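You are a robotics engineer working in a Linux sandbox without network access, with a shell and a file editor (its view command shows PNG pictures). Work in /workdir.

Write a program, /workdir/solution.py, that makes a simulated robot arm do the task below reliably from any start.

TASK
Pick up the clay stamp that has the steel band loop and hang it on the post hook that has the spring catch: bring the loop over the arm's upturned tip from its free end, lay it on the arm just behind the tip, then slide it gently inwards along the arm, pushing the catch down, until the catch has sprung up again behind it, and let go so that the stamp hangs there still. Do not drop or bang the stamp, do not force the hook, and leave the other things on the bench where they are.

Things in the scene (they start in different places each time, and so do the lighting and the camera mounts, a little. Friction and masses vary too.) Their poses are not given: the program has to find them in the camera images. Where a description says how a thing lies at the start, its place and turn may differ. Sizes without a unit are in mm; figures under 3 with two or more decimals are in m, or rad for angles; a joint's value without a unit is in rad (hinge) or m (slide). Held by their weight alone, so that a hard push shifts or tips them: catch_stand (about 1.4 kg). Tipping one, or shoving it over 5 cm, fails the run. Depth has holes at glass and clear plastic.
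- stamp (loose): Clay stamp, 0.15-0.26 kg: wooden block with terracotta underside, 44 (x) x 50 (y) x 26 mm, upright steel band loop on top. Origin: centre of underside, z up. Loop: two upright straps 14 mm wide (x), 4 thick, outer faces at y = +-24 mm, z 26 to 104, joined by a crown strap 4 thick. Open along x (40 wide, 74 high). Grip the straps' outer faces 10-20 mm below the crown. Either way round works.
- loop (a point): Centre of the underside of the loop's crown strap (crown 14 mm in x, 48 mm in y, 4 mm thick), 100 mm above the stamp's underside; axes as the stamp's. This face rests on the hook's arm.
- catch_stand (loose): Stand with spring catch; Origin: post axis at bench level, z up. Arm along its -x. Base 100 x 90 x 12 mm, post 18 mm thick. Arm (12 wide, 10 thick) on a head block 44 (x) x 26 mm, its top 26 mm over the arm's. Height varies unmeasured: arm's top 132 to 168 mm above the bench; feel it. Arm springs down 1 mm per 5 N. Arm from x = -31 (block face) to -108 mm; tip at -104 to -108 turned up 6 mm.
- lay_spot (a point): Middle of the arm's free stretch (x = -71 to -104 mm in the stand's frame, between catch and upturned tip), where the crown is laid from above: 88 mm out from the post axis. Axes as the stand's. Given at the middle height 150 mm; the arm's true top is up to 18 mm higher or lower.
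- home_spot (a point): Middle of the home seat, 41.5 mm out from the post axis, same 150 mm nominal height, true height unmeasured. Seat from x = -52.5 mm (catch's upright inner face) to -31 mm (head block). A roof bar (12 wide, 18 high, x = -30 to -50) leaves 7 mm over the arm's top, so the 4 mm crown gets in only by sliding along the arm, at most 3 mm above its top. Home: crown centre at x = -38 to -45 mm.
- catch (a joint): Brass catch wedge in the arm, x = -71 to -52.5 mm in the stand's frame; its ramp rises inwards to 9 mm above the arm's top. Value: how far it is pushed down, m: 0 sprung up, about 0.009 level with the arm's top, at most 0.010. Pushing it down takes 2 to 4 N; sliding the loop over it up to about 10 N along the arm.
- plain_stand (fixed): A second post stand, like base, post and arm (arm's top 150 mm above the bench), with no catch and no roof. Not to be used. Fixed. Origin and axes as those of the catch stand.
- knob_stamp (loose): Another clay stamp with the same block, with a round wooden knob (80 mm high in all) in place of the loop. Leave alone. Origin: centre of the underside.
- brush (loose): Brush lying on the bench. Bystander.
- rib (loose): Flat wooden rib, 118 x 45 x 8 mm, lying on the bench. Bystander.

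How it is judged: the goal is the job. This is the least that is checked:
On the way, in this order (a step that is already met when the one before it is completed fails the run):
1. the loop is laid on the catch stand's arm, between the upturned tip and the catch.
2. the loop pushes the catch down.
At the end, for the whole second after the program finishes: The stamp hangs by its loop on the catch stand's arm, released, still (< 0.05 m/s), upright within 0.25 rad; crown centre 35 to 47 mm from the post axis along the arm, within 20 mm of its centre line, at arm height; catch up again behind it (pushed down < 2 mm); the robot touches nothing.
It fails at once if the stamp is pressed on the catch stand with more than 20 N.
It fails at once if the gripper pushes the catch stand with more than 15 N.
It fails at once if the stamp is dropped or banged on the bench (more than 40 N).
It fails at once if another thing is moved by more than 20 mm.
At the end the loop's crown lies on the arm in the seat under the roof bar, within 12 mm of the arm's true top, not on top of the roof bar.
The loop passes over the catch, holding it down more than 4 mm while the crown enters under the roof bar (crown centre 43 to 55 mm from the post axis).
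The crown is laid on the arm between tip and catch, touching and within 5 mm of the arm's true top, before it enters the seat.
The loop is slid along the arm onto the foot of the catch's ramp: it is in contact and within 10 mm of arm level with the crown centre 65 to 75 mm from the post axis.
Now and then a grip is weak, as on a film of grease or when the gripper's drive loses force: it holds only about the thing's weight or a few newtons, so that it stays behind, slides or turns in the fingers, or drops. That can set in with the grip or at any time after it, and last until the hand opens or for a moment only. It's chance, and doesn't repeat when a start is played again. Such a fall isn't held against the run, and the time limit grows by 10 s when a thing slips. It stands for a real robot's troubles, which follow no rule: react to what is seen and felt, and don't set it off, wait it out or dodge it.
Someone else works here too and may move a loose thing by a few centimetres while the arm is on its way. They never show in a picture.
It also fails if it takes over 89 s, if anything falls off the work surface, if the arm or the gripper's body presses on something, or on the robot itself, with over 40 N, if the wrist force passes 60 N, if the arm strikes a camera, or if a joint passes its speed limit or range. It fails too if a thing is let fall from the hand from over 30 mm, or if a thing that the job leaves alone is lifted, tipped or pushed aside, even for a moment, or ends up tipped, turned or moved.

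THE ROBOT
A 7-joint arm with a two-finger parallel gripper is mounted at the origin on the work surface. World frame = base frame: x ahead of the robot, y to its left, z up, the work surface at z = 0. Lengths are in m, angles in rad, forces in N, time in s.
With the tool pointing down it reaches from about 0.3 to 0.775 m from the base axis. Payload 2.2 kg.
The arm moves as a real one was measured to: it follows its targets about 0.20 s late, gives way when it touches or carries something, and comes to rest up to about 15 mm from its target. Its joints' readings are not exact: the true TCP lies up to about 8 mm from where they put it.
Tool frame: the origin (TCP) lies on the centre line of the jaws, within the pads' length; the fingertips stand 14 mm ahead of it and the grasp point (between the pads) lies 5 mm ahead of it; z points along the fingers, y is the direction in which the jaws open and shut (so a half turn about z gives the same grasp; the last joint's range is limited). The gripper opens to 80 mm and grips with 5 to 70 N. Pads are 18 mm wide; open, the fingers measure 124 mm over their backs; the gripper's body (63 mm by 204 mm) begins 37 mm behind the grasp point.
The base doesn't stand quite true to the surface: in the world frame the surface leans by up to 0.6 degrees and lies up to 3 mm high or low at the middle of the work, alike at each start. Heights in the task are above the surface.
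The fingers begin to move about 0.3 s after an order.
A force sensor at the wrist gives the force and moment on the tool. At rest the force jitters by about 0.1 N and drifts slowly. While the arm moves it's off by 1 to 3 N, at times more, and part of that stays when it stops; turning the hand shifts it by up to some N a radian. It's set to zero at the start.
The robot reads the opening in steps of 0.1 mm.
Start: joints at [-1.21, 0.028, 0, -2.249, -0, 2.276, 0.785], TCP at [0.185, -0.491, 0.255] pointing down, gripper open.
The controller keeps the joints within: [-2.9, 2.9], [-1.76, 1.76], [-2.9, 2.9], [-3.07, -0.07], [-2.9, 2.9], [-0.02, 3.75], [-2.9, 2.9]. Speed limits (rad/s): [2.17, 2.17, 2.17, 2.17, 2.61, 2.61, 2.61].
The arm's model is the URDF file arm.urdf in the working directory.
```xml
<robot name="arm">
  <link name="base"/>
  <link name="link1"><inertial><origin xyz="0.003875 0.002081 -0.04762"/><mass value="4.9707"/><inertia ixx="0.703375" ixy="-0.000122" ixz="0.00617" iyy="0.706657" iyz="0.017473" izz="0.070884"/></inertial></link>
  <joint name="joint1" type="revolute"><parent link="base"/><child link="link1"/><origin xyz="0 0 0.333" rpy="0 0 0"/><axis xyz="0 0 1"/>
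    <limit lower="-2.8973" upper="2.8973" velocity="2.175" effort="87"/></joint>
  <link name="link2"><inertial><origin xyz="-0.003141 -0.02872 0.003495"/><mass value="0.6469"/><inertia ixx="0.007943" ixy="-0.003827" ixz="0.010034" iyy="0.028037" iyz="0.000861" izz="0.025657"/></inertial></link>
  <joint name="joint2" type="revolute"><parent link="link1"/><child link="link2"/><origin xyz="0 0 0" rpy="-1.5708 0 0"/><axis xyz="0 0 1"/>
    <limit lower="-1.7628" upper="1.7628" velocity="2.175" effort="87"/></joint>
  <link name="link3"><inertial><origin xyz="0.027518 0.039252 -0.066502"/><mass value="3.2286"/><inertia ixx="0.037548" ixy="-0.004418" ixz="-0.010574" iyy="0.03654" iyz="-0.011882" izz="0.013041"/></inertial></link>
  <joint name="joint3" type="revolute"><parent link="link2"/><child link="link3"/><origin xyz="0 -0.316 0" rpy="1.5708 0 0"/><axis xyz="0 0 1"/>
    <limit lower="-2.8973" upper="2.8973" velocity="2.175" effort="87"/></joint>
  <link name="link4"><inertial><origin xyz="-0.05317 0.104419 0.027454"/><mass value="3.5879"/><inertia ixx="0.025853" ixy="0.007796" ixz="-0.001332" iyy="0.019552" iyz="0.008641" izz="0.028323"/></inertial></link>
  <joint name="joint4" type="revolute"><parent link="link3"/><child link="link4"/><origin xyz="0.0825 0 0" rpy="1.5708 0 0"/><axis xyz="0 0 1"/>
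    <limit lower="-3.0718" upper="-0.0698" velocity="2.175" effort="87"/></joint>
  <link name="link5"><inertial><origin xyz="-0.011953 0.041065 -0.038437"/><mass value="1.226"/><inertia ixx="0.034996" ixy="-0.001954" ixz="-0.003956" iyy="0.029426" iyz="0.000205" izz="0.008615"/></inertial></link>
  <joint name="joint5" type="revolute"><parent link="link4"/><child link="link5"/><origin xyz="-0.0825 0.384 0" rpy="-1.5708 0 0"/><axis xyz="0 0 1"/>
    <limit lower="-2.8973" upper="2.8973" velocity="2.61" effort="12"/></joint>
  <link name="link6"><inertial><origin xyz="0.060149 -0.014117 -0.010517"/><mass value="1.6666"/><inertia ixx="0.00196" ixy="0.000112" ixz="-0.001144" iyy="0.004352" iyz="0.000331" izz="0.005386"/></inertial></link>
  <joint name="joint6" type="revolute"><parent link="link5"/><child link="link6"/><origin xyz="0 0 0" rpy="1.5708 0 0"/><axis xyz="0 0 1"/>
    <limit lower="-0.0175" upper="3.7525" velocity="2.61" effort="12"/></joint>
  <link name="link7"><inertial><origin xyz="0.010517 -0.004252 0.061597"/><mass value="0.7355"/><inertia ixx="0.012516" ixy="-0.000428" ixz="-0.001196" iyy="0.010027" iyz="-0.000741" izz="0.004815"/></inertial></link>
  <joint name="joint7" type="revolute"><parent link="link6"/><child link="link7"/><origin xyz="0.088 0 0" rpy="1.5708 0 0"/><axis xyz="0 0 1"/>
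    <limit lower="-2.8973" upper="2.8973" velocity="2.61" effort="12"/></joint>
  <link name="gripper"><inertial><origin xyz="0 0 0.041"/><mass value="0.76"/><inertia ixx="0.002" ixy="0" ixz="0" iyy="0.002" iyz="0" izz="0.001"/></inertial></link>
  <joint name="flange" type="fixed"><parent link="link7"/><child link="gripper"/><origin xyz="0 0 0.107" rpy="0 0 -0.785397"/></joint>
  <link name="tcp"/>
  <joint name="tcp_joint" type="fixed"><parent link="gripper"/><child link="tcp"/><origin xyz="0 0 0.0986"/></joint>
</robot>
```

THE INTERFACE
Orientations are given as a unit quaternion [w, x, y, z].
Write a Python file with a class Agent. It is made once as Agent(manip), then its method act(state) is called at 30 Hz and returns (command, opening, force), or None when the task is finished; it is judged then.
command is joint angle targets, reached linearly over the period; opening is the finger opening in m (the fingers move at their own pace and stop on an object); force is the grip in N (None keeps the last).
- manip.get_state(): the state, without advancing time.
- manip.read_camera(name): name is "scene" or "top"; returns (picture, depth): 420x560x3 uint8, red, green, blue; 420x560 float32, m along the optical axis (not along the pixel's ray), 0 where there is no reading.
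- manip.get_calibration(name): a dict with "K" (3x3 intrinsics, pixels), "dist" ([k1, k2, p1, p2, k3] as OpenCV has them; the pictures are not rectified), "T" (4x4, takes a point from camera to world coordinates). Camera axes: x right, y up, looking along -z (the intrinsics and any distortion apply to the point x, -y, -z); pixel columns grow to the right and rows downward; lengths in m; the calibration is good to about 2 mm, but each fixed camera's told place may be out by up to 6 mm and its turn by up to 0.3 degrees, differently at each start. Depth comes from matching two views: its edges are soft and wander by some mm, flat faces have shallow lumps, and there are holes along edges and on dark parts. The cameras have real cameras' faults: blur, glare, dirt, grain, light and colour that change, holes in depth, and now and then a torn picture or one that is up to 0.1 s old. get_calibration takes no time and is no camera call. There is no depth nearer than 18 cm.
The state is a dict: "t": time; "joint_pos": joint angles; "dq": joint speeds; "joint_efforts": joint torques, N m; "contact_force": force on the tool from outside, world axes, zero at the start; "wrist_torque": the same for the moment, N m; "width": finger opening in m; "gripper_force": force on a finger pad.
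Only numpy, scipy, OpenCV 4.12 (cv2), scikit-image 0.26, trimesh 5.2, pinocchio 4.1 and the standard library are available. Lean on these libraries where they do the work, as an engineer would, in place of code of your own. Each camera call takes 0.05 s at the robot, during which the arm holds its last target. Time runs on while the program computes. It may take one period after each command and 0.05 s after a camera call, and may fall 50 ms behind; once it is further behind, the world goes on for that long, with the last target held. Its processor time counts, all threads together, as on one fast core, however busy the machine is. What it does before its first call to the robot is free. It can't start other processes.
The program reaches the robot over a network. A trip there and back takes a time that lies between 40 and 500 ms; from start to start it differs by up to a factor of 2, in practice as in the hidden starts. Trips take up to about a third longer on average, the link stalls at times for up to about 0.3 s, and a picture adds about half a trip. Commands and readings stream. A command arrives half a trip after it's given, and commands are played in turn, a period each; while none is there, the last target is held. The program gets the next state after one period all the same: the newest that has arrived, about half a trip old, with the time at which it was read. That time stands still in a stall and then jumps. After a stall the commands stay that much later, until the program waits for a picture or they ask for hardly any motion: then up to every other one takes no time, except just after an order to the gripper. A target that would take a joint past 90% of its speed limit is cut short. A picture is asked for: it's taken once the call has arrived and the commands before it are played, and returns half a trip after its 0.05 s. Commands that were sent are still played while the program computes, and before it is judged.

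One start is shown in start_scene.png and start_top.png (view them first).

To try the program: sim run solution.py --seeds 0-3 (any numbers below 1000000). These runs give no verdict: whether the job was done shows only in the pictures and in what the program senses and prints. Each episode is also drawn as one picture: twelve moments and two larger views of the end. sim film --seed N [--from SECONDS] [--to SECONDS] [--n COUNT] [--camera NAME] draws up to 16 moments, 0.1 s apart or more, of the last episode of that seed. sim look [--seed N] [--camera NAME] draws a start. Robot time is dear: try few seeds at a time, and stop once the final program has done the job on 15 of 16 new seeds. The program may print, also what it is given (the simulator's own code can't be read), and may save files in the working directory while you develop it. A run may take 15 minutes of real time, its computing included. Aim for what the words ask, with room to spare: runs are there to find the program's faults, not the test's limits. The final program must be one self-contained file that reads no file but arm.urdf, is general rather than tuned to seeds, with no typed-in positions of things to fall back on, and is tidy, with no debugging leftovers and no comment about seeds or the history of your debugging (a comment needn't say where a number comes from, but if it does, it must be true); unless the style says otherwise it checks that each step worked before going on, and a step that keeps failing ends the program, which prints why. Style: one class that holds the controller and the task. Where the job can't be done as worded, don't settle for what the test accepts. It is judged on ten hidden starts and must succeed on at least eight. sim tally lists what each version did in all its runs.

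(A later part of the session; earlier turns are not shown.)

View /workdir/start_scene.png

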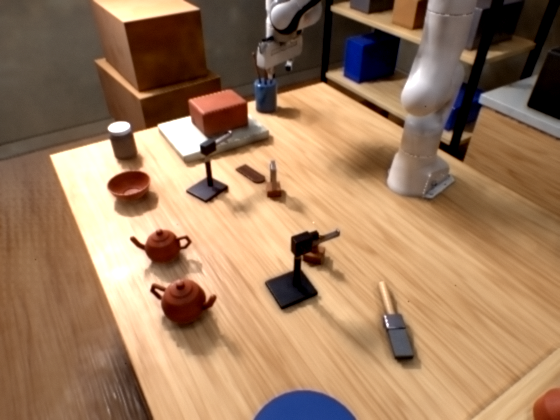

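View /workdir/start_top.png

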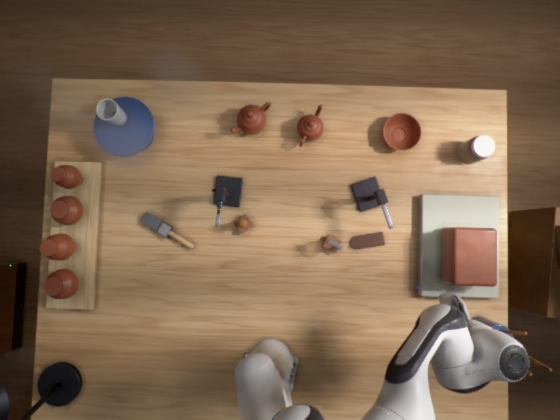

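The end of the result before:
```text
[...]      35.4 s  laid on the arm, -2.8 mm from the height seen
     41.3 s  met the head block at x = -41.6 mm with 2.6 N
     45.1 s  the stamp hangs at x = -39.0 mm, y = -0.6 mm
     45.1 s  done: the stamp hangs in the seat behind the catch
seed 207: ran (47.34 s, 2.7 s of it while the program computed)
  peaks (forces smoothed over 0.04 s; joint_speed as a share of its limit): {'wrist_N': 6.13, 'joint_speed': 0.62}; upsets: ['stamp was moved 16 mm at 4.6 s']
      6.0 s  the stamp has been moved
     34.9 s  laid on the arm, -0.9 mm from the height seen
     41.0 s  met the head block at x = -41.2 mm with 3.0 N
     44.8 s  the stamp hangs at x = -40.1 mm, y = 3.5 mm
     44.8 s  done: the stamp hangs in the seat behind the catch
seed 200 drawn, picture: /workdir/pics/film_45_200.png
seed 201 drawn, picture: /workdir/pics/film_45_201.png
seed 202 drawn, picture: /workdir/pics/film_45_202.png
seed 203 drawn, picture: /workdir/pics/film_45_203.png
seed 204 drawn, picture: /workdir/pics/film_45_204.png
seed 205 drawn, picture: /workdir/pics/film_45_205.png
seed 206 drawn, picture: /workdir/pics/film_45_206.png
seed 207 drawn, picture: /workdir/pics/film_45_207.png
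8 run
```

```bash
cd /workdir; md5sum solution.py; sim run solution.py --seeds 208-215 | tee final2.txt
```

```bash
cd /workdir; cat solution.py
```

```text
8d19ad228cb48f5856e671e919cb5503  solution.py
seed 208: ran (47.89 s, 2.53 s of it while the program computed)
  peaks (forces smoothed over 0.04 s; joint_speed as a share of its limit): {'wrist_N': 5.9, 'joint_speed': 0.6}
  printed:
     35.0 s  laid on the arm, -0.0 mm from the height seen
     41.2 s  met the head block at x = -40.9 mm with 2.9 N
     45.3 s  the stamp hangs at x = -40.8 mm, y = 0.2 mm
     45.3 s  done: the stamp hangs in the seat behind the catch
seed 209: ran (46.34 s, 2.82 s of it while the program computed)
  peaks (forces smoothed over 0.04 s; joint_speed as a share of its limit): {'wrist_N': 6.41, 'joint_speed': 0.58}
  printed:
     33.2 s  laid on the arm, +3.5 mm from the height seen
     39.9 s  met the head block at x = -37.7 mm with 3.1 N
     43.9 s  the stamp hangs at x = -39.1 mm, y = -0.7 mm
     43.9 s  done: the stamp hangs in the seat behind the catch
seed 210: ran (63.0 s, 3.39 s of it while the program computed)
  peaks (forces smoothed over 0.04 s; joint_speed as a share of its limit): {'wrist_N': 6.39, 'joint_speed': 0.66}; upsets: ['stamp was moved 23 mm at 5.5 s']
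  printed:
      6.3 s  the stamp has been moved
     15.7 s  no room to grip upright: moving the stamp 40 mm
     50.1 s  laid on the arm, -1.1 mm from the height seen
     56.3 s  met the head block at x = -40.3 mm with 2.6 N
     60.3 s  the stamp hangs at x = -42.1 mm, y = -1.6 mm
     60.3 s  done: the stamp hangs in the seat behind the catch
seed 211: ran (48.1 s, 2.62 s of it while the program computed)
  peaks (forces smoothed over 0.04 s; joint_speed as a share of its limit): {'wrist_N': 6.02, 'joint_speed': 0.62}; upsets: ['stamp was moved 22 mm at 5.7 s']
  printed:
      6.4 s  the stamp has been moved
     34.8 s  laid on the arm, -0.4 mm from the height seen
     41.4 s  met the head block at x = -38.6 mm with 3.0 N
     45.4 s  the stamp hangs at x = -39.6 mm, y = -0.2 mm
     45.4 s  done: the stamp hangs in the seat behind the catch
seed 212: ran (45.41 s, 2.82 s of it while the program computed)
  peaks (forces smoothed over 0.04 s; joint_speed as a share of its limit): {'wrist_N': 6.02, 'joint_speed': 0.64}
  printed:
     32.5 s  laid on the arm, -1.0 mm from the height seen
     39.2 s  met the head block at x = -37.6 mm with 3.1 N
     43.0 s  the stamp hangs at x = -40.3 mm, y = -0.6 mm
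     43.0 s  done: the stamp hangs in the seat behind the catch
seed 213: ran (47.67 s, 2.95 s of it while the program computed)
  peaks (forces smoothed over 0.04 s; joint_speed as a share of its limit): {'wrist_N': 6.16, 'joint_speed': 0.66}
  printed:
     35.0 s  laid on the arm, -1.8 mm from the height seen
     41.2 s  met the head block at x = -40.1 mm with 3.2 N
     45.3 s  the stamp hangs at x = -39.4 mm, y = -0.9 mm
     45.3 s  done: the stamp hangs in the seat behind the catch
seed 214: ran (57.6 s, 2.94 s of it while the program computed)
  peaks (forces smoothed over 0.04 s; joint_speed as a share of its limit): {'wrist_N': 5.46, 'joint_speed': 0.66}; upsets: ['stamp was moved 24 mm at 4.9 s']
  printed:
      6.1 s  the stamp has been moved
     12.5 s  no room to grip upright: moving the stamp 40 mm
     45.4 s  laid on the arm, -1.2 mm from the height seen
     51.4 s  met the head block at x = -40.1 mm with 2.7 N
     55.2 s  the stamp hangs at x = -40.5 mm, y = -0.1 mm
     55.2 s  done: the stamp hangs in the seat behind the catch
seed 215: ran (48.53 s, 2.89 s of it while the program computed)
  peaks (forces smoothed over 0.04 s; joint_speed as a share of its limit): {'wrist_N': 6.5, 'joint_speed': 0.66}; upsets: ['stamp was moved 25 mm at 6.4 s']
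  printed:
      7.7 s  the stamp has been moved
     35.0 s  laid on the arm, +2.0 mm from the height seen
     41.6 s  met the head block at x = -39.4 mm with 3.0 N
     45.7 s  the stamp hangs at x = -38.7 mm, y = -2.0 mm
     45.7 s  done: the stamp hangs in the seat behind the catch
seed 208 drawn, picture: /workdir/pics/film_53_208.png
seed 209 drawn, picture: /workdir/pics/film_53_209.png
seed 210 drawn, picture: /workdir/pics/film_53_210.png
seed 211 drawn, picture: /workdir/pics/film_53_211.png
seed 212 drawn, picture: /workdir/pics/film_53_212.png
seed 213 drawn, picture: /workdir/pics/film_53_213.png
seed 214 drawn, picture: /workdir/pics/film_53_214.png
seed 215 drawn, picture: /workdir/pics/film_53_215.png
8 run
```

```text
"""Hang the loop stamp on the post hook that has the spring catch.

Things are found by fitting box models to the colour edges and the depth of the pictures.
The hand and the held stamp are measured in the same camera as their targets, so that
the errors of the camera and of the joint readings cancel. Heights are felt.

Positions are in the bench frame: the world frame levelled so that the bench is z = 0.
A pose is [x, y, z, roll, pitch, yaw]. The hand's frame lies at the TCP, with z up the fingers
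and y across the jaws; its pitch is called its lean.
"""
import itertools
from collections import deque
from types import SimpleNamespace

import cv2
import numpy as np
import pinocchio as pin
from scipy import ndimage
from scipy.interpolate import BPoly
from scipy.optimize import minimize
from scipy.spatial.distance import cdist
from scipy.spatial.transform import Rotation

DT = 1 / 30
UP = np.array([0.0, 0.0, 1.0])
X, Y, Z, ROLL, PITCH, YAW = range(6)

# The arm acts as a joint spring plus a spring at the flange, with dry friction in the joints.
JOINT_STIFFNESS = np.array([40, 30, 50, 25, 35, 25, 10.0])
FLANGE_STIFFNESS = np.array([400, 400, 400, 15, 15, 15.0])
JOINT_FRICTION = np.array([0.68, 0.9, 0.35, 0.8, 0.45, 0.52, 0.32])
JOINT_BIAS = np.array([0.3, -1.0, 0.0, 0.85, 0.15, 0.05, 0.0])
ARM_STIFFNESS = 600         # N/m at the TCP, sideways
DELAY_STEPS = 7             # periods from a command to its first effect in the state
LAG = 0.17                  # time constant of the arm's answer after that

# Hand and stamp.
OPEN, GRIP_FORCE = 0.08, 50.0
LOOP_WIDTH, STRAP_WIDTH = 0.048, 0.014
LOOP_HEIGHT = 0.100         # stamp's underside to the crown's underside
CROWN_TOP = 0.104
PALM = 0.032                # TCP to the gripper's body
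GRIP_HEIGHT = 0.099         # TCP over the stamp's underside: the body clears the head block by 5 mm
TOUCH_HEIGHT = CROWN_TOP - PALM
HOVER_HEIGHT = 0.225        # TCP height at which the fingertips clear the stands
STANDOFF = 0.045            # length of the last, straight approach to a grasp
MARGIN = 0.012              # room that the hand keeps from other things
CARRY_HEIGHT = 0.105        # stamp's underside clears the knob stamp
SHIFT_LIFT = 0.01           # the loop still passes under the lowest hook arm
WEIGHT = 2.0                # of the stamp, roughly

# Crown centre along the stand's x axis.
WAIT_X, LAY_X, HOME_X, STOP_X = -0.175, -0.0875, -0.0415, -0.038
SEAT_X = -0.048             # between the seat and a crown that is stopped by the roof bar's end
ARM_HEIGHT = 0.150          # nominal; the z of a stand's pose is the deviation from it
THREAD_GAP = 0.022          # crown over the arm while the loop passes the tip
LOOP_PLAY = 0.064           # crown over the arm when the block touches the arm from below
PRESS = 6.0                 # holds the catch down, yet does not tip the stand
PUSH_LIMIT = 9.0            # along the arm
ATTEMPTS = 5


def make_model(*boxes, planted=0):
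    """Boxes (x0, x1, y0, y1, z0, z1) in mm. The first `planted` ignore the pose's z."""
    return SimpleNamespace(boxes=np.reshape(boxes, (-1, 3, 2)) / 1000,
                           rises=(np.arange(len(boxes)) >= planted).astype(float))


STAND_BOXES = [(-35, 65, -45, 45, 0, 12), (-108, -31, -6, 6, 140, 150), (-108, -104, -6, 6, 150, 156)]
PLAIN_STAND = make_model(*STAND_BOXES, (-31, 13, -13, 13, 135, 163), planted=1)
CATCH_STAND = make_model(*STAND_BOXES, (-31, 13, -13, 13, 135, 176), (-50, -31, -6, 6, 157, 175), planted=1)
POST = make_model((-8, 8, -8, 8, 12, 150), (-2, 8, 13, 25, 152, 162), planted=1)      # with the stub on the head
STAMP = make_model((-22, 22, -25, 25, 0, 26), (-7, 7, -24, -20, 26, 100), (-7, 7, 20, 24, 26, 100),
                   (-7, 7, -24, 24, 100, 104))
# The open hand as the camera sees it, the rounded part to leave out of that, and the room it takes.
HAND_FACE = make_model((-9, 9, 40, 51, -12, 3), (-9, 9, -51, -40, -12, 3), (-19, 19, -100, 100, 36, 120))
HAND_BACK = make_model((-22, 22, -110, 110, 75, 300))
HAND = make_model((-11, 11, 40, 62, -14, 32), (-11, 11, -62, -40, -14, 32), (-32, 32, -102, 102, 32, 130),
                  (-70, 70, -70, 70, 130, 300))


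def make_pose(position, yaw=0.0, lean=0.0):
    return np.r_[position, 0.0, lean, yaw]


def pose_of(frame):
    return np.r_[frame.translation, pin.rpy.matrixToRpy(frame.rotation)]


def rotation(pose):
    return pin.rpy.rpyToMatrix(*pose[3:])


def heading(yaw):
    return np.array([np.cos(yaw), np.sin(yaw), 0.0])


def on_arm(stand, x, y=0.0, z=0.0):
    """The point at (x, y) in the stand's frame and z above the top of its arm."""
    return stand[:3] + rotation(stand) @ [x, y, ARM_HEIGHT + z]


def arm_coordinates(stand, point):
    return rotation(stand).T @ (point - stand[:3]) - ARM_HEIGHT * UP


def crown_of(stamp):
    return stamp[:3] + rotation(stamp) @ (LOOP_HEIGHT * UP)


def approach_to(grasp):
    """The hand's poses on its way to a grasp: high above, standing off along the fingers, there."""
    standoff = grasp + make_pose(STANDOFF * rotation(grasp)[:, Z])
    return [np.r_[standoff[:2], HOVER_HEIGHT, standoff[3:]], standoff, grasp]


def sweep(*poses):
    """Poses at short steps along the straight ways from each pose to the next."""
    legs = []
    for a, b in itertools.pairwise(poses):
        steps = max(np.linalg.norm((b - a)[:3]) / 0.012, np.abs(b - a)[3:].max() / 0.06)
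        legs.append(np.linspace(a, b, 2 + int(steps)))
    return np.vstack(legs)


def bezier(*points):
    return BPoly(np.array(points)[:, None], [0, 1])


def ease(u):
    """Minimum-jerk progress."""
    return u ** 3 * (10 - 15 * u + 6 * u * u)


def length_of(path):
    return np.linalg.norm(np.diff(path, axis=0), axis=1).sum()


def bulk(model, pose):
    """Points that fill a model."""
    rows = [(*point, rises) for box, rises in zip(model.boxes, model.rises)
            for point in itertools.product(*(np.linspace(lo, hi, 2 + int((hi - lo) / 0.013)) for lo, hi in box))]
    return place(np.array(rows), pose[None])[0]


def clearance(model, poses, points):
    """Least distance from the points to a model at any of the poses; negative inside it."""
    centres, halves = model.boxes.mean(-1), np.ptp(model.boxes, axis=-1) / 2
    least = np.inf
    for pose in poses:
        out = np.abs(((points - pose[:3]) @ rotation(pose))[:, None] - centres) - halves
        least = (np.linalg.norm(np.maximum(out, 0), axis=-1) + np.minimum(out.max(-1), 0)).min(initial=least)
    return least


def project(view, points):
    """Pixels and depths of points."""
    local = (points - view.T[:3, 3]) @ view.T[:3, :3]
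    depth = -local[..., 2]
    pixels = local[..., :2] / depth[..., None] * [view.K[0, 0], -view.K[1, 1]] + view.K[:2, 2]
    return pixels.astype(np.float32), depth


def point_cloud(view):
    v, u = np.indices(view.depth.shape)
    rays = np.stack([(u - view.K[0, 2]) / view.K[0, 0], (view.K[1, 2] - v) / view.K[1, 1], -np.ones(u.shape)], -1)
    return (rays * view.depth[..., None]) @ view.T[:3, :3].T + view.T[:3, 3]


def hidden(eye, points, model, pose, grow=0.0):
    """Which of the points the model, grown on all sides, hides from the eye."""
    turn = rotation(pose)
    boxes = model.boxes + np.outer((model.rises - 1) * pose[Z], UP)[..., None] + [-grow, grow]
    cuts = (boxes - ((eye - pose[:3]) @ turn)[:, None]) / ((points - eye) @ turn + 1e-12)[:, None, :, None]
    enter, leave = cuts.min(-1).max(-1), cuts.max(-1).min(-1)
    return ((enter < leave) & (enter < 0.999)).any(-1)


def uncovered(view, cloud, things):
    """Mask of what rises from the bench and is neither one of the things nor the robot, nor their blurred rims."""
    eye, height = view.T[:3, 3], np.nan_to_num(cloud[..., Z]).astype(np.float32)
    raised = cv2.medianBlur(height, 5) > 0.005
    raised &= ~ndimage.binary_dilation(height > 0.23, iterations=6) & ~(np.linalg.norm(cloud, axis=-1) > 0.9)
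    for model, pose in things:
        near = raised & (np.linalg.norm(cloud[..., :2] - pose[:2], axis=-1) < 0.2)
        raised[near] = ~hidden(eye, 2 * cloud[near] - eye, model, pose, grow=0.008)
    sound = (height > 0) & (height < cv2.medianBlur(height, 3) + 0.02)
    return ndimage.binary_opening(raised, np.ones((3, 3))) & sound


def tall_things(cloud, mask, lowest, highest, longest):
    """Tops of the separate things within reach, in a range of heights: points, centre and long axis."""
    labels, _ = ndimage.label(ndimage.binary_closing(mask, np.ones((3, 3))), np.ones((3, 3)))
    for label, window in enumerate(ndimage.find_objects(labels), 1):
        points = cloud[window][(labels[window] == label) & mask[window]]
        if len(points) < 10:
            continue
        height = np.percentile(points[:, Z], 92)
        points = points[points[:, Z] > 0.72 * height]
        centre = points.mean(0) * [1, 1, 0]
        axis = np.r_[np.linalg.svd((points - centre)[:, :2], full_matrices=False)[2][0], 0]
        if lowest < height < highest and np.ptp(points @ axis) < longest and 0.3 < np.linalg.norm(centre) < 0.775:
            yield points, centre, axis


def level(view):
    """Correct the camera's pose so that the bench is z = 0. Returns the turn that took."""
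    points = point_cloud(view)[::3, ::3].reshape(-1, 3)
    reach = np.hypot(points[:, X], points[:, Y])
    points = points[(reach < 0.75) & (points[:, X] > 0.25) & (np.abs(points[:, Z]) < 0.035)]
    middle = points.mean(0) * [1, 1, 0]
    terms = np.c_[points[:, :2] - middle[:2], np.ones(len(points))]
    plane = np.array([0, 0, np.median(points[:, Z])])
    for tolerance in (0.012, 0.006, 0.004, 0.004):
        near = np.abs(terms @ plane - points[:, Z]) < tolerance
        plane = np.linalg.lstsq(terms[near], points[near, Z], rcond=None)[0]
    turn = np.array([-plane[1], plane[0], 0.0])
    matrix = Rotation.from_rotvec(turn).as_matrix()
    view.T[:3, :3] = matrix @ view.T[:3, :3]
    view.T[:3, 3] = matrix @ (view.T[:3, 3] - middle - plane[2] * UP) + middle
    return turn


def line_of_sight(view, point):
    ray = point - view.T[:3, 3]
    return ray / np.linalg.norm(ray)


def place(samples, poses):
    """Sample points (x, y, z, rises) of a model at each of the poses, which share one turn."""
    shifts = poses[:, None, :3] * np.c_[np.ones((len(samples), 2)), samples[:, 3]]
    return samples[:, :3] @ rotation(poses[0]).T + shifts


def outline(view, model, pose, others=()):
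    """What the camera would see of a model: points on its edges and points on its faces.

    A row is (x, y, z, rises). Edge rows add a short step along the edge and a weight, low for creases.
    """
    eye, turn = view.T[:3, 3], rotation(pose)
    local_eye = (eye - pose[:3]) @ turn
    edges, faces = [], []
    for box, rises in zip(model.boxes, model.rises):
        facing = np.c_[local_eye < box[:, 0], local_eye > box[:, 1]]
        fine, coarse = ([np.linspace(lo, hi, 2 * max(1, int((hi - lo) / step)) + 1)[1::2] for lo, hi in box]
                        for step in (0.004, 0.007))
        for a, b, c in ((0, 1, 2), (1, 2, 0), (2, 0, 1)):
            for i, j in itertools.product((0, 1), repeat=2):
                if facing[b, i] or facing[c, j]:
                    rows = np.zeros((len(fine[a]), 8))
                    rows[:, a], rows[:, b], rows[:, c], rows[:, 3] = fine[a], box[b, i], box[c, j], rises
                    rows[:, 4 + a] = 0.001
                    rows[:, 7] = 0.4 if facing[b, i] and facing[c, j] else 1.0
                    edges.append(rows)
            for side in box[a, facing[a]]:
                rows = np.full((len(coarse[b]) * len(coarse[c]), 4), rises)
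                rows[:, a] = side
                rows[:, b], rows[:, c] = (grid.ravel() for grid in np.meshgrid(coarse[b], coarse[c]))
                faces.append(rows)

    def in_sight(rows):
        points = place(rows, pose[None])[0]
        return rows[~np.any([hidden(eye, points, *thing) for thing in ((model, pose), *others)], axis=0)]

    edges, faces = in_sight(np.vstack(edges)), in_sight(np.vstack(faces))
    points = place(edges, pose[None])[0]
    along = project(view, points + edges[:, 4:7] @ turn.T)[0] - project(view, points)[0]
    length = np.linalg.norm(along, axis=1) + 1e-6
    return SimpleNamespace(view=view, edges=edges, faces=faces, along=along / length[:, None],
                           weights=edges[:, 7] * length / (edges[:, 7] @ length + 1e-6))


def edge_score(shape, poses):
    """How well the picture's edges lie along the outline, for each pose."""
    if not len(shape.edges):
        return np.zeros(len(poses))
    pixels = project(shape.view, place(shape.edges, poses))[0]
    du, dv = (cv2.remap(slope, pixels, None, cv2.INTER_CUBIC) for slope in shape.view.slopes)
    tu, tv = shape.along[:, :1], shape.along[:, 1:]
    across, along = np.linalg.norm(du * tv - dv * tu, axis=-1), np.linalg.norm(du * tu + dv * tv, axis=-1)
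    return np.log1p(np.maximum(across - along, 0) / 10) @ shape.weights


def depth_gaps(shape, poses):
    """Measured less expected depth of the face points, NaN in holes."""
    pixels, depth = project(shape.view, place(shape.faces, poses))
    return cv2.remap(shape.view.depth, pixels, None, cv2.INTER_NEAREST) - depth


def depth_score(shape, poses):
    """Share of the faces that the depth confirms. Thin parts read too far, never too near."""
    if not len(shape.faces):
        return np.zeros(len(poses))
    gaps = depth_gaps(shape, poses)
    return np.nan_to_num(np.exp(-(gaps / np.where(gaps > 0, 0.02, 0.01)) ** 2), nan=0.5).mean(1)


def dark_score(shape, poses):
    """How much darker than their surroundings the faces are."""
    pixels = project(shape.view, place(shape.faces, poses))[0]
    return cv2.remap(shape.view.darkness, pixels, None, cv2.INTER_LINEAR).mean(1)


def fit(views, model, guess, reach, turns=(0.0,), free=(X, Y, YAW), others=(), support=depth_score):
    """Best pose of a model and its score: a grid search about the guess, then a polish.

    reach: half sizes of the grid in x, y and z. turns: changes of yaw to try.
    free: the coordinates to polish. others: (model, pose) of what may hide it.
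    """
    axes = [np.arange(-int(r / 0.003), int(r / 0.003) + 1) * 0.003 for r in reach]
    grid = np.stack(np.meshgrid(*axes, 0, 0, 0), -1).reshape(-1, 6)
    starts = []
    for turn in turns:
        centre = guess + make_pose(np.zeros(3), turn)
        shapes = [outline(view, model, centre, others) for view in views]
        poses = centre + grid
        backing = sum(support(shape, poses) for shape in shapes)
        likely = np.argsort(-backing)[:120]
        scores = backing[likely] + sum(edge_score(shape, poses[likely]) for shape in shapes)
        starts += [(scores[i], poses[likely[i]]) for i in np.argsort(-scores)[:2]]

    steps = np.diag([0.002, 0.002, 0.002, 0.03, 0.03, 0.04])[list(free)]
    simplex = np.vstack([np.zeros(len(free)), np.eye(len(free))])
    results = []
    for _, start in sorted(starts, key=lambda item: -item[0])[:3]:
        shapes = [outline(view, model, start, others) for view in views]
< truncated lines 327-813 >
...gs in the seat behind the catch")
                    return
        raise RuntimeError(f"the stamp is not in the seat after {ATTEMPTS} attempts")

    def survey_bench(self):
        """Find the stands and the standing stamp, with the arm out of the cameras' way."""
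        for _ in range(3):
            first = not self.cameras
            scene, top = self.look("scene"), self.look("top")
            if first:
                tilt = Rotation.from_rotvec((level(scene) + level(top)) / 2).as_matrix()
                self.base = pin.SE3(tilt, self.goal - tilt @ self.goal)
            if self.find_stands(scene, top) and self.find_stamp(scene, top):
                return
        raise RuntimeError("no catch stand is to be seen" if self.stand is None
                           else "the loop stamp is not to be seen upright on the bench")

    def show_hand(self):
        """Hover over the stamp with the hand's broad side to the scene camera, and measure its place."""
        for rise in (0.0, 0.04, 0.08):
            hover = self.stamp[:3] + (HOVER_HEIGHT + rise) * UP
            sight = line_of_sight(self.cameras["scene"], hover)
            arc = 0.2 * np.linalg.norm(hover - self.goal) * UP
            yaw = self.wrist_yaw(np.arctan2(sight[Y], sight[X]), hover)
            yield from self.move(self.goal + arc, hover + arc, hover, yaw=yaw, speed=0.27)
            yield from self.settle(0.003)
            scene = self.look("scene")
            if self.measure_hand(scene):
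                self.track_stand(scene)
                self.stamp_moved(scene)
                return
        raise RuntimeError("the hand is not to be seen")

    def locate_stamp(self):
        """Lift the empty hand clear and find the stamp: on the hook, about where it was, or further off."""
        yield from self.move(np.r_[self.goal[:2], max(self.goal[Z] + 0.015, HOVER_HEIGHT)], speed=0.12)
        yield from self.wait(0.4)
        for _ in range(2):
            scene = self.look("scene")
            self.track_stand(scene)
            self.hanging = self.find_hanging(scene)
            if self.hanging is not None:
                return
            if self.stamp is not None:
                self.stamp = track(scene, STAMP, self.stamp, self.occluders(), 1.5)
                if self.stamp is not None:
                    return
        azimuth = np.arctan2(self.goal[Y], self.goal[X])
        parked = 0.3 * heading(azimuth) + 0.3 * UP
        yield from self.move(np.r_[self.goal[:2], parked[Z]], parked, yaw=self.wrist_yaw(azimuth, parked), lean=0.0)
        yield from self.wait(0.4)
        self.survey_bench()

    def pick(self):
        """Grip the standing stamp upright and lift it, moving it to a free spot first if need be."""
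        for _ in range(ATTEMPTS):
            if self.stamp is None:
                return False
            grasp, width, shift = self.plan_grasp()
            planned_for = self.stamp
            yield from self.stand_off(grasp)
            if self.stamp_moved(self.look("scene")):
                continue
            grasp = grasp + (self.stamp - planned_for)
            self.zero_force()
            if shift is None and not self.height_felt and not (yield from self.touch_crown()):
                return self.failed("the crown was not felt where it should be")
            if not (yield from self.move_to(grasp, speed=0.04, limit=4.0)):
                return self.failed("the hand met something on the way to the loop")
            yield from self.settle(0.0015 if shift is None else 0.003)
            if shift is None and self.stamp_moved(self.look("scene")):
                yield from self.move_to(approach_to(grasp)[1], speed=0.06)
                continue
            if shift is None:
                return (yield from self.lift(grasp))
            if not (yield from self.set_aside(width, shift)):
                return self.failed("the stamp could not be moved to a free spot")
            yield from self.let_go()
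        return self.failed("the stamp does not stay where it is seen")

    def stand_off(self, grasp):
        """Bring the hand to the start of the straight approach, over the top if the direct way is not clear."""
        above, standoff, _ = approach_to(grasp)
        points = np.vstack([self.obstacles(grasp, 0.36), bulk(STAMP, self.stamp)])
        needed = np.clip(clearance(HAND, [self.goal_pose(), standoff], points) - 0.003, MARGIN, 2 * MARGIN)
        if clearance(HAND, sweep(self.goal_pose(), standoff), points) < needed or not self.reachable(standoff):
            if self.goal[Z] < HOVER_HEIGHT - 0.01:
                yield from self.move(np.r_[self.goal[:2], HOVER_HEIGHT], speed=0.14)
            yield from self.move_to(above)
        yield from self.move_to(standoff, speed=0.11)
        yield from self.settle(0.003)

    def touch_crown(self):
        """Lay the palm on the crown, which gives the hand's true height over it."""
        if not ((yield from self.move(self.stamp[:3] + (TOUCH_HEIGHT + 0.011) * UP, speed=0.05, limit=4.0))
                and (yield from self.feel_down(TOUCH_HEIGHT - 0.009, 0.014))):
            return False
        self.shift_base((TOUCH_HEIGHT - self.hand()[Z]) * UP)
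        self.height_felt = True
        yield from self.move(self.goal + 0.012 * UP, speed=0.06)
        return True

    def grip(self, stamp, width):
        """Close on the loop of the stamp at this pose; the jaws centre it and square it."""
        self.grip_width = width
        for _ in range(3):
            hand = self.hand()
            yield from self.set_jaws(width - 0.008)
            if self.grip_sound():
                crown = rotation(hand).T @ (crown_of(stamp) - hand[:3]) * [1, 0, 1]
                turn = rotation(make_pose(np.zeros(3), 0.0 if width == LOOP_WIDTH else np.pi / 2))
                turn = rotation(make_pose(np.zeros(3), lean=-hand[PITCH])) @ turn
                self.held = pin.SE3(turn, crown - turn @ (LOOP_HEIGHT * UP))
                return True
            self.say(f"poor grip: {1000 * self.state['width']:.0f} mm, {self.state['gripper_force']:.0f} N")
            missed = abs(self.state["width"] - width) > 0.002
            yield from self.set_jaws(OPEN)
            if missed:
                break
        return False

    def lift(self, grasp):
        """Grip the stamp and raise it. If the grip weakens on the way up, set it back and grip again."""
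        for _ in range(3):
            if not (yield from self.grip(self.stamp, LOOP_WIDTH)):
                return False
            self.push = WEIGHT * UP
            if (yield from self.move(grasp[:3] + CARRY_HEIGHT * UP, speed=0.07, firm=True)):
                return True
            if self.lost() or not (yield from self.move(grasp[:3], speed=0.06)):
                break
            self.say("the grip weakened: the stamp is set back")
            yield from self.wait(0.4)
            if self.lost():
                break
            self.push, self.held = np.zeros(3), None
            yield from self.set_jaws(OPEN)
            yield from self.settle(0.0015)
        return self.failed("the grip does not hold")

    def set_aside(self, width, shift):
        """Grip the stamp, lift it just off the bench, shift it and set it down again."""
        self.say(f"no room to grip upright: moving the stamp {1000 * np.linalg.norm(shift):.0f} mm")
        if not (yield from self.grip(self.stamp, width)):
            return False
        self.push = WEIGHT * UP
        bench = self.goal[Z]
        if not ((yield from self.move(self.goal + SHIFT_LIFT * UP, speed=0.04))
                and (yield from self.move(self.goal + shift, speed=0.06))):
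            return False
        yield from self.wait(0.8)
        self.zero_force()
        return (yield from self.feel_down(bench - 0.008, 0.012))

    def carry(self):
        """Bring the stamp round to the free end of the arm."""
        front = np.r_[on_arm(self.stand, WAIT_X)[:2], self.goal[Z]]
        corner, yaw = self.plan_route(front), self.wrist_yaw(self.stand[YAW], front)
        return (yield from self.move(corner, corner, front, yaw=yaw, speed=0.11)) or self.failed()

    def lay(self):
        """Pass the loop over the tip and lower the crown onto the arm."""
        for _ in range(3):
            if (yield from self.sight_hook(0.003)):
                x, y, gap = self.plan_lay()
                yield from self.move(self.crown_goal(WAIT_X, y, gap), yaw=self.wrist_yaw(self.stand[YAW], self.goal),
                                     speed=0.06)
                yield from self.settle(0.003)
                self.zero_force()
                if ((yield from self.move(self.crown_goal(x, y, gap), speed=0.045, limit=3.0))
                        and (yield from self.sight_hook(0.0015)) and (yield from self.lower_onto_arm(x, y))):
                    return True
                if not self.lost():
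                    self.say("the loop did not come onto the arm")
                    self.goal = self.hand()[:3]
                    yield from self.move(np.r_[self.goal[:2], self.crown_goal(x, y, gap)[Z]], speed=0.04)
                    back = WAIT_X - arm_coordinates(self.stand, self.goal)[X]
                    yield from self.move(self.goal + back * heading(self.stand[YAW]), speed=0.06, limit=4.0)
            if self.lost():
                return self.failed()
        raise RuntimeError("the loop does not come onto the arm")

    def sight_hook(self, tolerance):
        """Come to rest and see the stand and the held stamp in one view."""
        yield from self.settle(tolerance)
        if self.lost():
            return False
        scene = self.look("scene")
        yield
        return not self.lost() and self.track_stand(scene) and self.measure_held(scene)

    def lower_onto_arm(self, x, y):
        """With the arm through the loop, centre the crown over the spot and feel for the arm's top."""
        crown = arm_coordinates(self.stand, crown_of(self.held_pose()))
        if abs(crown[X] - x) > 0.014 or abs(crown[Y]) > 0.014:
            return False
        target = self.crown_goal(x, y, min(crown[Z], THREAD_GAP))
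        if np.linalg.norm(target - self.hand()[:3]) > 0.003:
            yield from self.move(np.r_[target[:2], self.goal[Z]], target, speed=0.035)
            yield from self.settle(0.0015)
        self.zero_force()
        expected = self.crown_goal(x, y, 0)[Z]
        if not (yield from self.feel_down(expected - 0.013, 0.009)):
            return False
        error = self.hand()[Z] - expected
        if error > 0.016:
            return False
        self.say(f"laid on the arm, {1000 * error:+.1f} mm from the height seen")
        # The stamp was seen on a line of sight; the felt height says where on that line it is.
        sight = line_of_sight(self.cameras["scene"], self.held_pose()[:3])
        self.shift_base(-0.8 * np.clip(error, -0.007, 0.004) * sight / sight[Z])
        return True

    def regrip(self):
        """Take hold of the stamp where it hangs on the arm."""
        on_catch = arm_coordinates(self.stand, crown_of(self.hanging))[X] > -0.07
        stamp = self.hanging + make_pose(0.003 * on_catch * UP)
        grasp = stamp[:3] + (GRIP_HEIGHT + 0.001) * UP
        yield from self.move(grasp + 0.035 * UP, yaw=self.wrist_yaw(self.stand[YAW], grasp), speed=0.06)
        yield from self.settle(0.002)
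        self.zero_force()
        if not (yield from self.move(grasp, speed=0.025, limit=3.0)):
            return self.failed("the hand met something on the way to the loop")
        yield from self.settle()
        self.zero_force()
        self.tare -= WEIGHT * UP
        return (yield from self.grip(stamp, LOOP_WIDTH))

    def slide(self):
        """Slide the crown inwards, pressing it on the arm. True when it has met the head block."""
        inward, sideways = rotation(self.stand).T[:2]
        origin = self.hand()[:3]
        start, off_centre, _ = arm_coordinates(self.stand, crown_of(self.held_pose()))
        floor = min(origin[Z], self.crown_goal(start, 0, 0)[Z]) - 0.004
        press, trim = WEIGHT, 0.0
        travel, due, behind = 0.0, 0.0, 0.0
        sent, recent = deque([0.0] * DELAY_STEPS, maxlen=DELAY_STEPS), deque(maxlen=15)
        peak, seat_x = (0.0, start), SEAT_X
        deadline = self.state["t"] + 14
        while True:
            hand, force = self.hand(), self.force()
            advance, drag = (hand[:3] - origin) @ inward, -force @ inward
            x = start + advance
            recent.append((x, drag))
            peak = max(peak, (drag, x))
            if drag < peak[0] - 1.5 and peak[1] - start > 0.01:
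                seat_x = min(seat_x, peak[1] + 0.017)       # the drag peaks as the crown tops the catch
            if not self.grip_sound() or hand[Z] < floor:
                return self.failed("the grip gave way on the arm")
            if x > seat_x and x - recent[0][0] < 0.0008 and drag > max(recent[0][1] + 1.0, 2.0):
                self.say(f"met the head block at x = {1000 * x:.1f} mm with {drag:.1f} N")
                return True
            if drag > PUSH_LIMIT or x > STOP_X + 0.008 or self.state["t"] > deadline:
                return self.failed(f"the slide ended at x = {1000 * x:.1f} mm with {drag:.1f} N")

            # Pressing harder as the drag grows keeps the stand from tipping inwards.
            press += np.clip(max(PRESS, drag + 1) - press, -6 * DT, 6 * DT)
            if press > PRESS - 0.01:
                trim = np.clip(trim + (press - force[Z]) * DT, -3, 3)
                travel += (0.011 if x < seat_x - 0.002 else 0.006) * DT
            due += (sent[0] - due) * DT / LAG
            sent.append(travel)
            # What the hand falls behind becomes a force along the arm only, so that the pressure stays.
            behind += (due - advance - behind) * 0.2
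            centring = -np.sign(off_centre) * np.clip(0.4 * (travel - 0.01), 0, abs(off_centre))
            self.goal = origin + inward * (travel - behind) + sideways * centring - 0.001 * UP
            self.push = (WEIGHT - press - trim) * UP + inward * behind * ARM_STIFFNESS
            yield
            while not self.fresh:
                yield

    def ease_off(self, at_block):
        """Leave the arm only the stamp's weight, and draw the crown off the head block."""
        self.goal, self.push = self.hand()[:3], np.zeros(3)
        if at_block:
            yield from self.move(self.goal + heading(self.stand[YAW]) * (HOME_X - STOP_X), speed=0.015)
        yield from self.wait(0.5)

    def let_go(self):
        """Open the hand and draw it back along the fingers."""
        if self.held is not None:
            self.stamp = self.held_pose() * [1, 1, 0, 0, 0, 1]
        self.goal, self.push, self.held = self.hand()[:3], np.zeros(3), None
        yield from self.set_jaws(OPEN)
        yield from self.move_to(approach_to(self.goal_pose())[1], speed=0.09)
```

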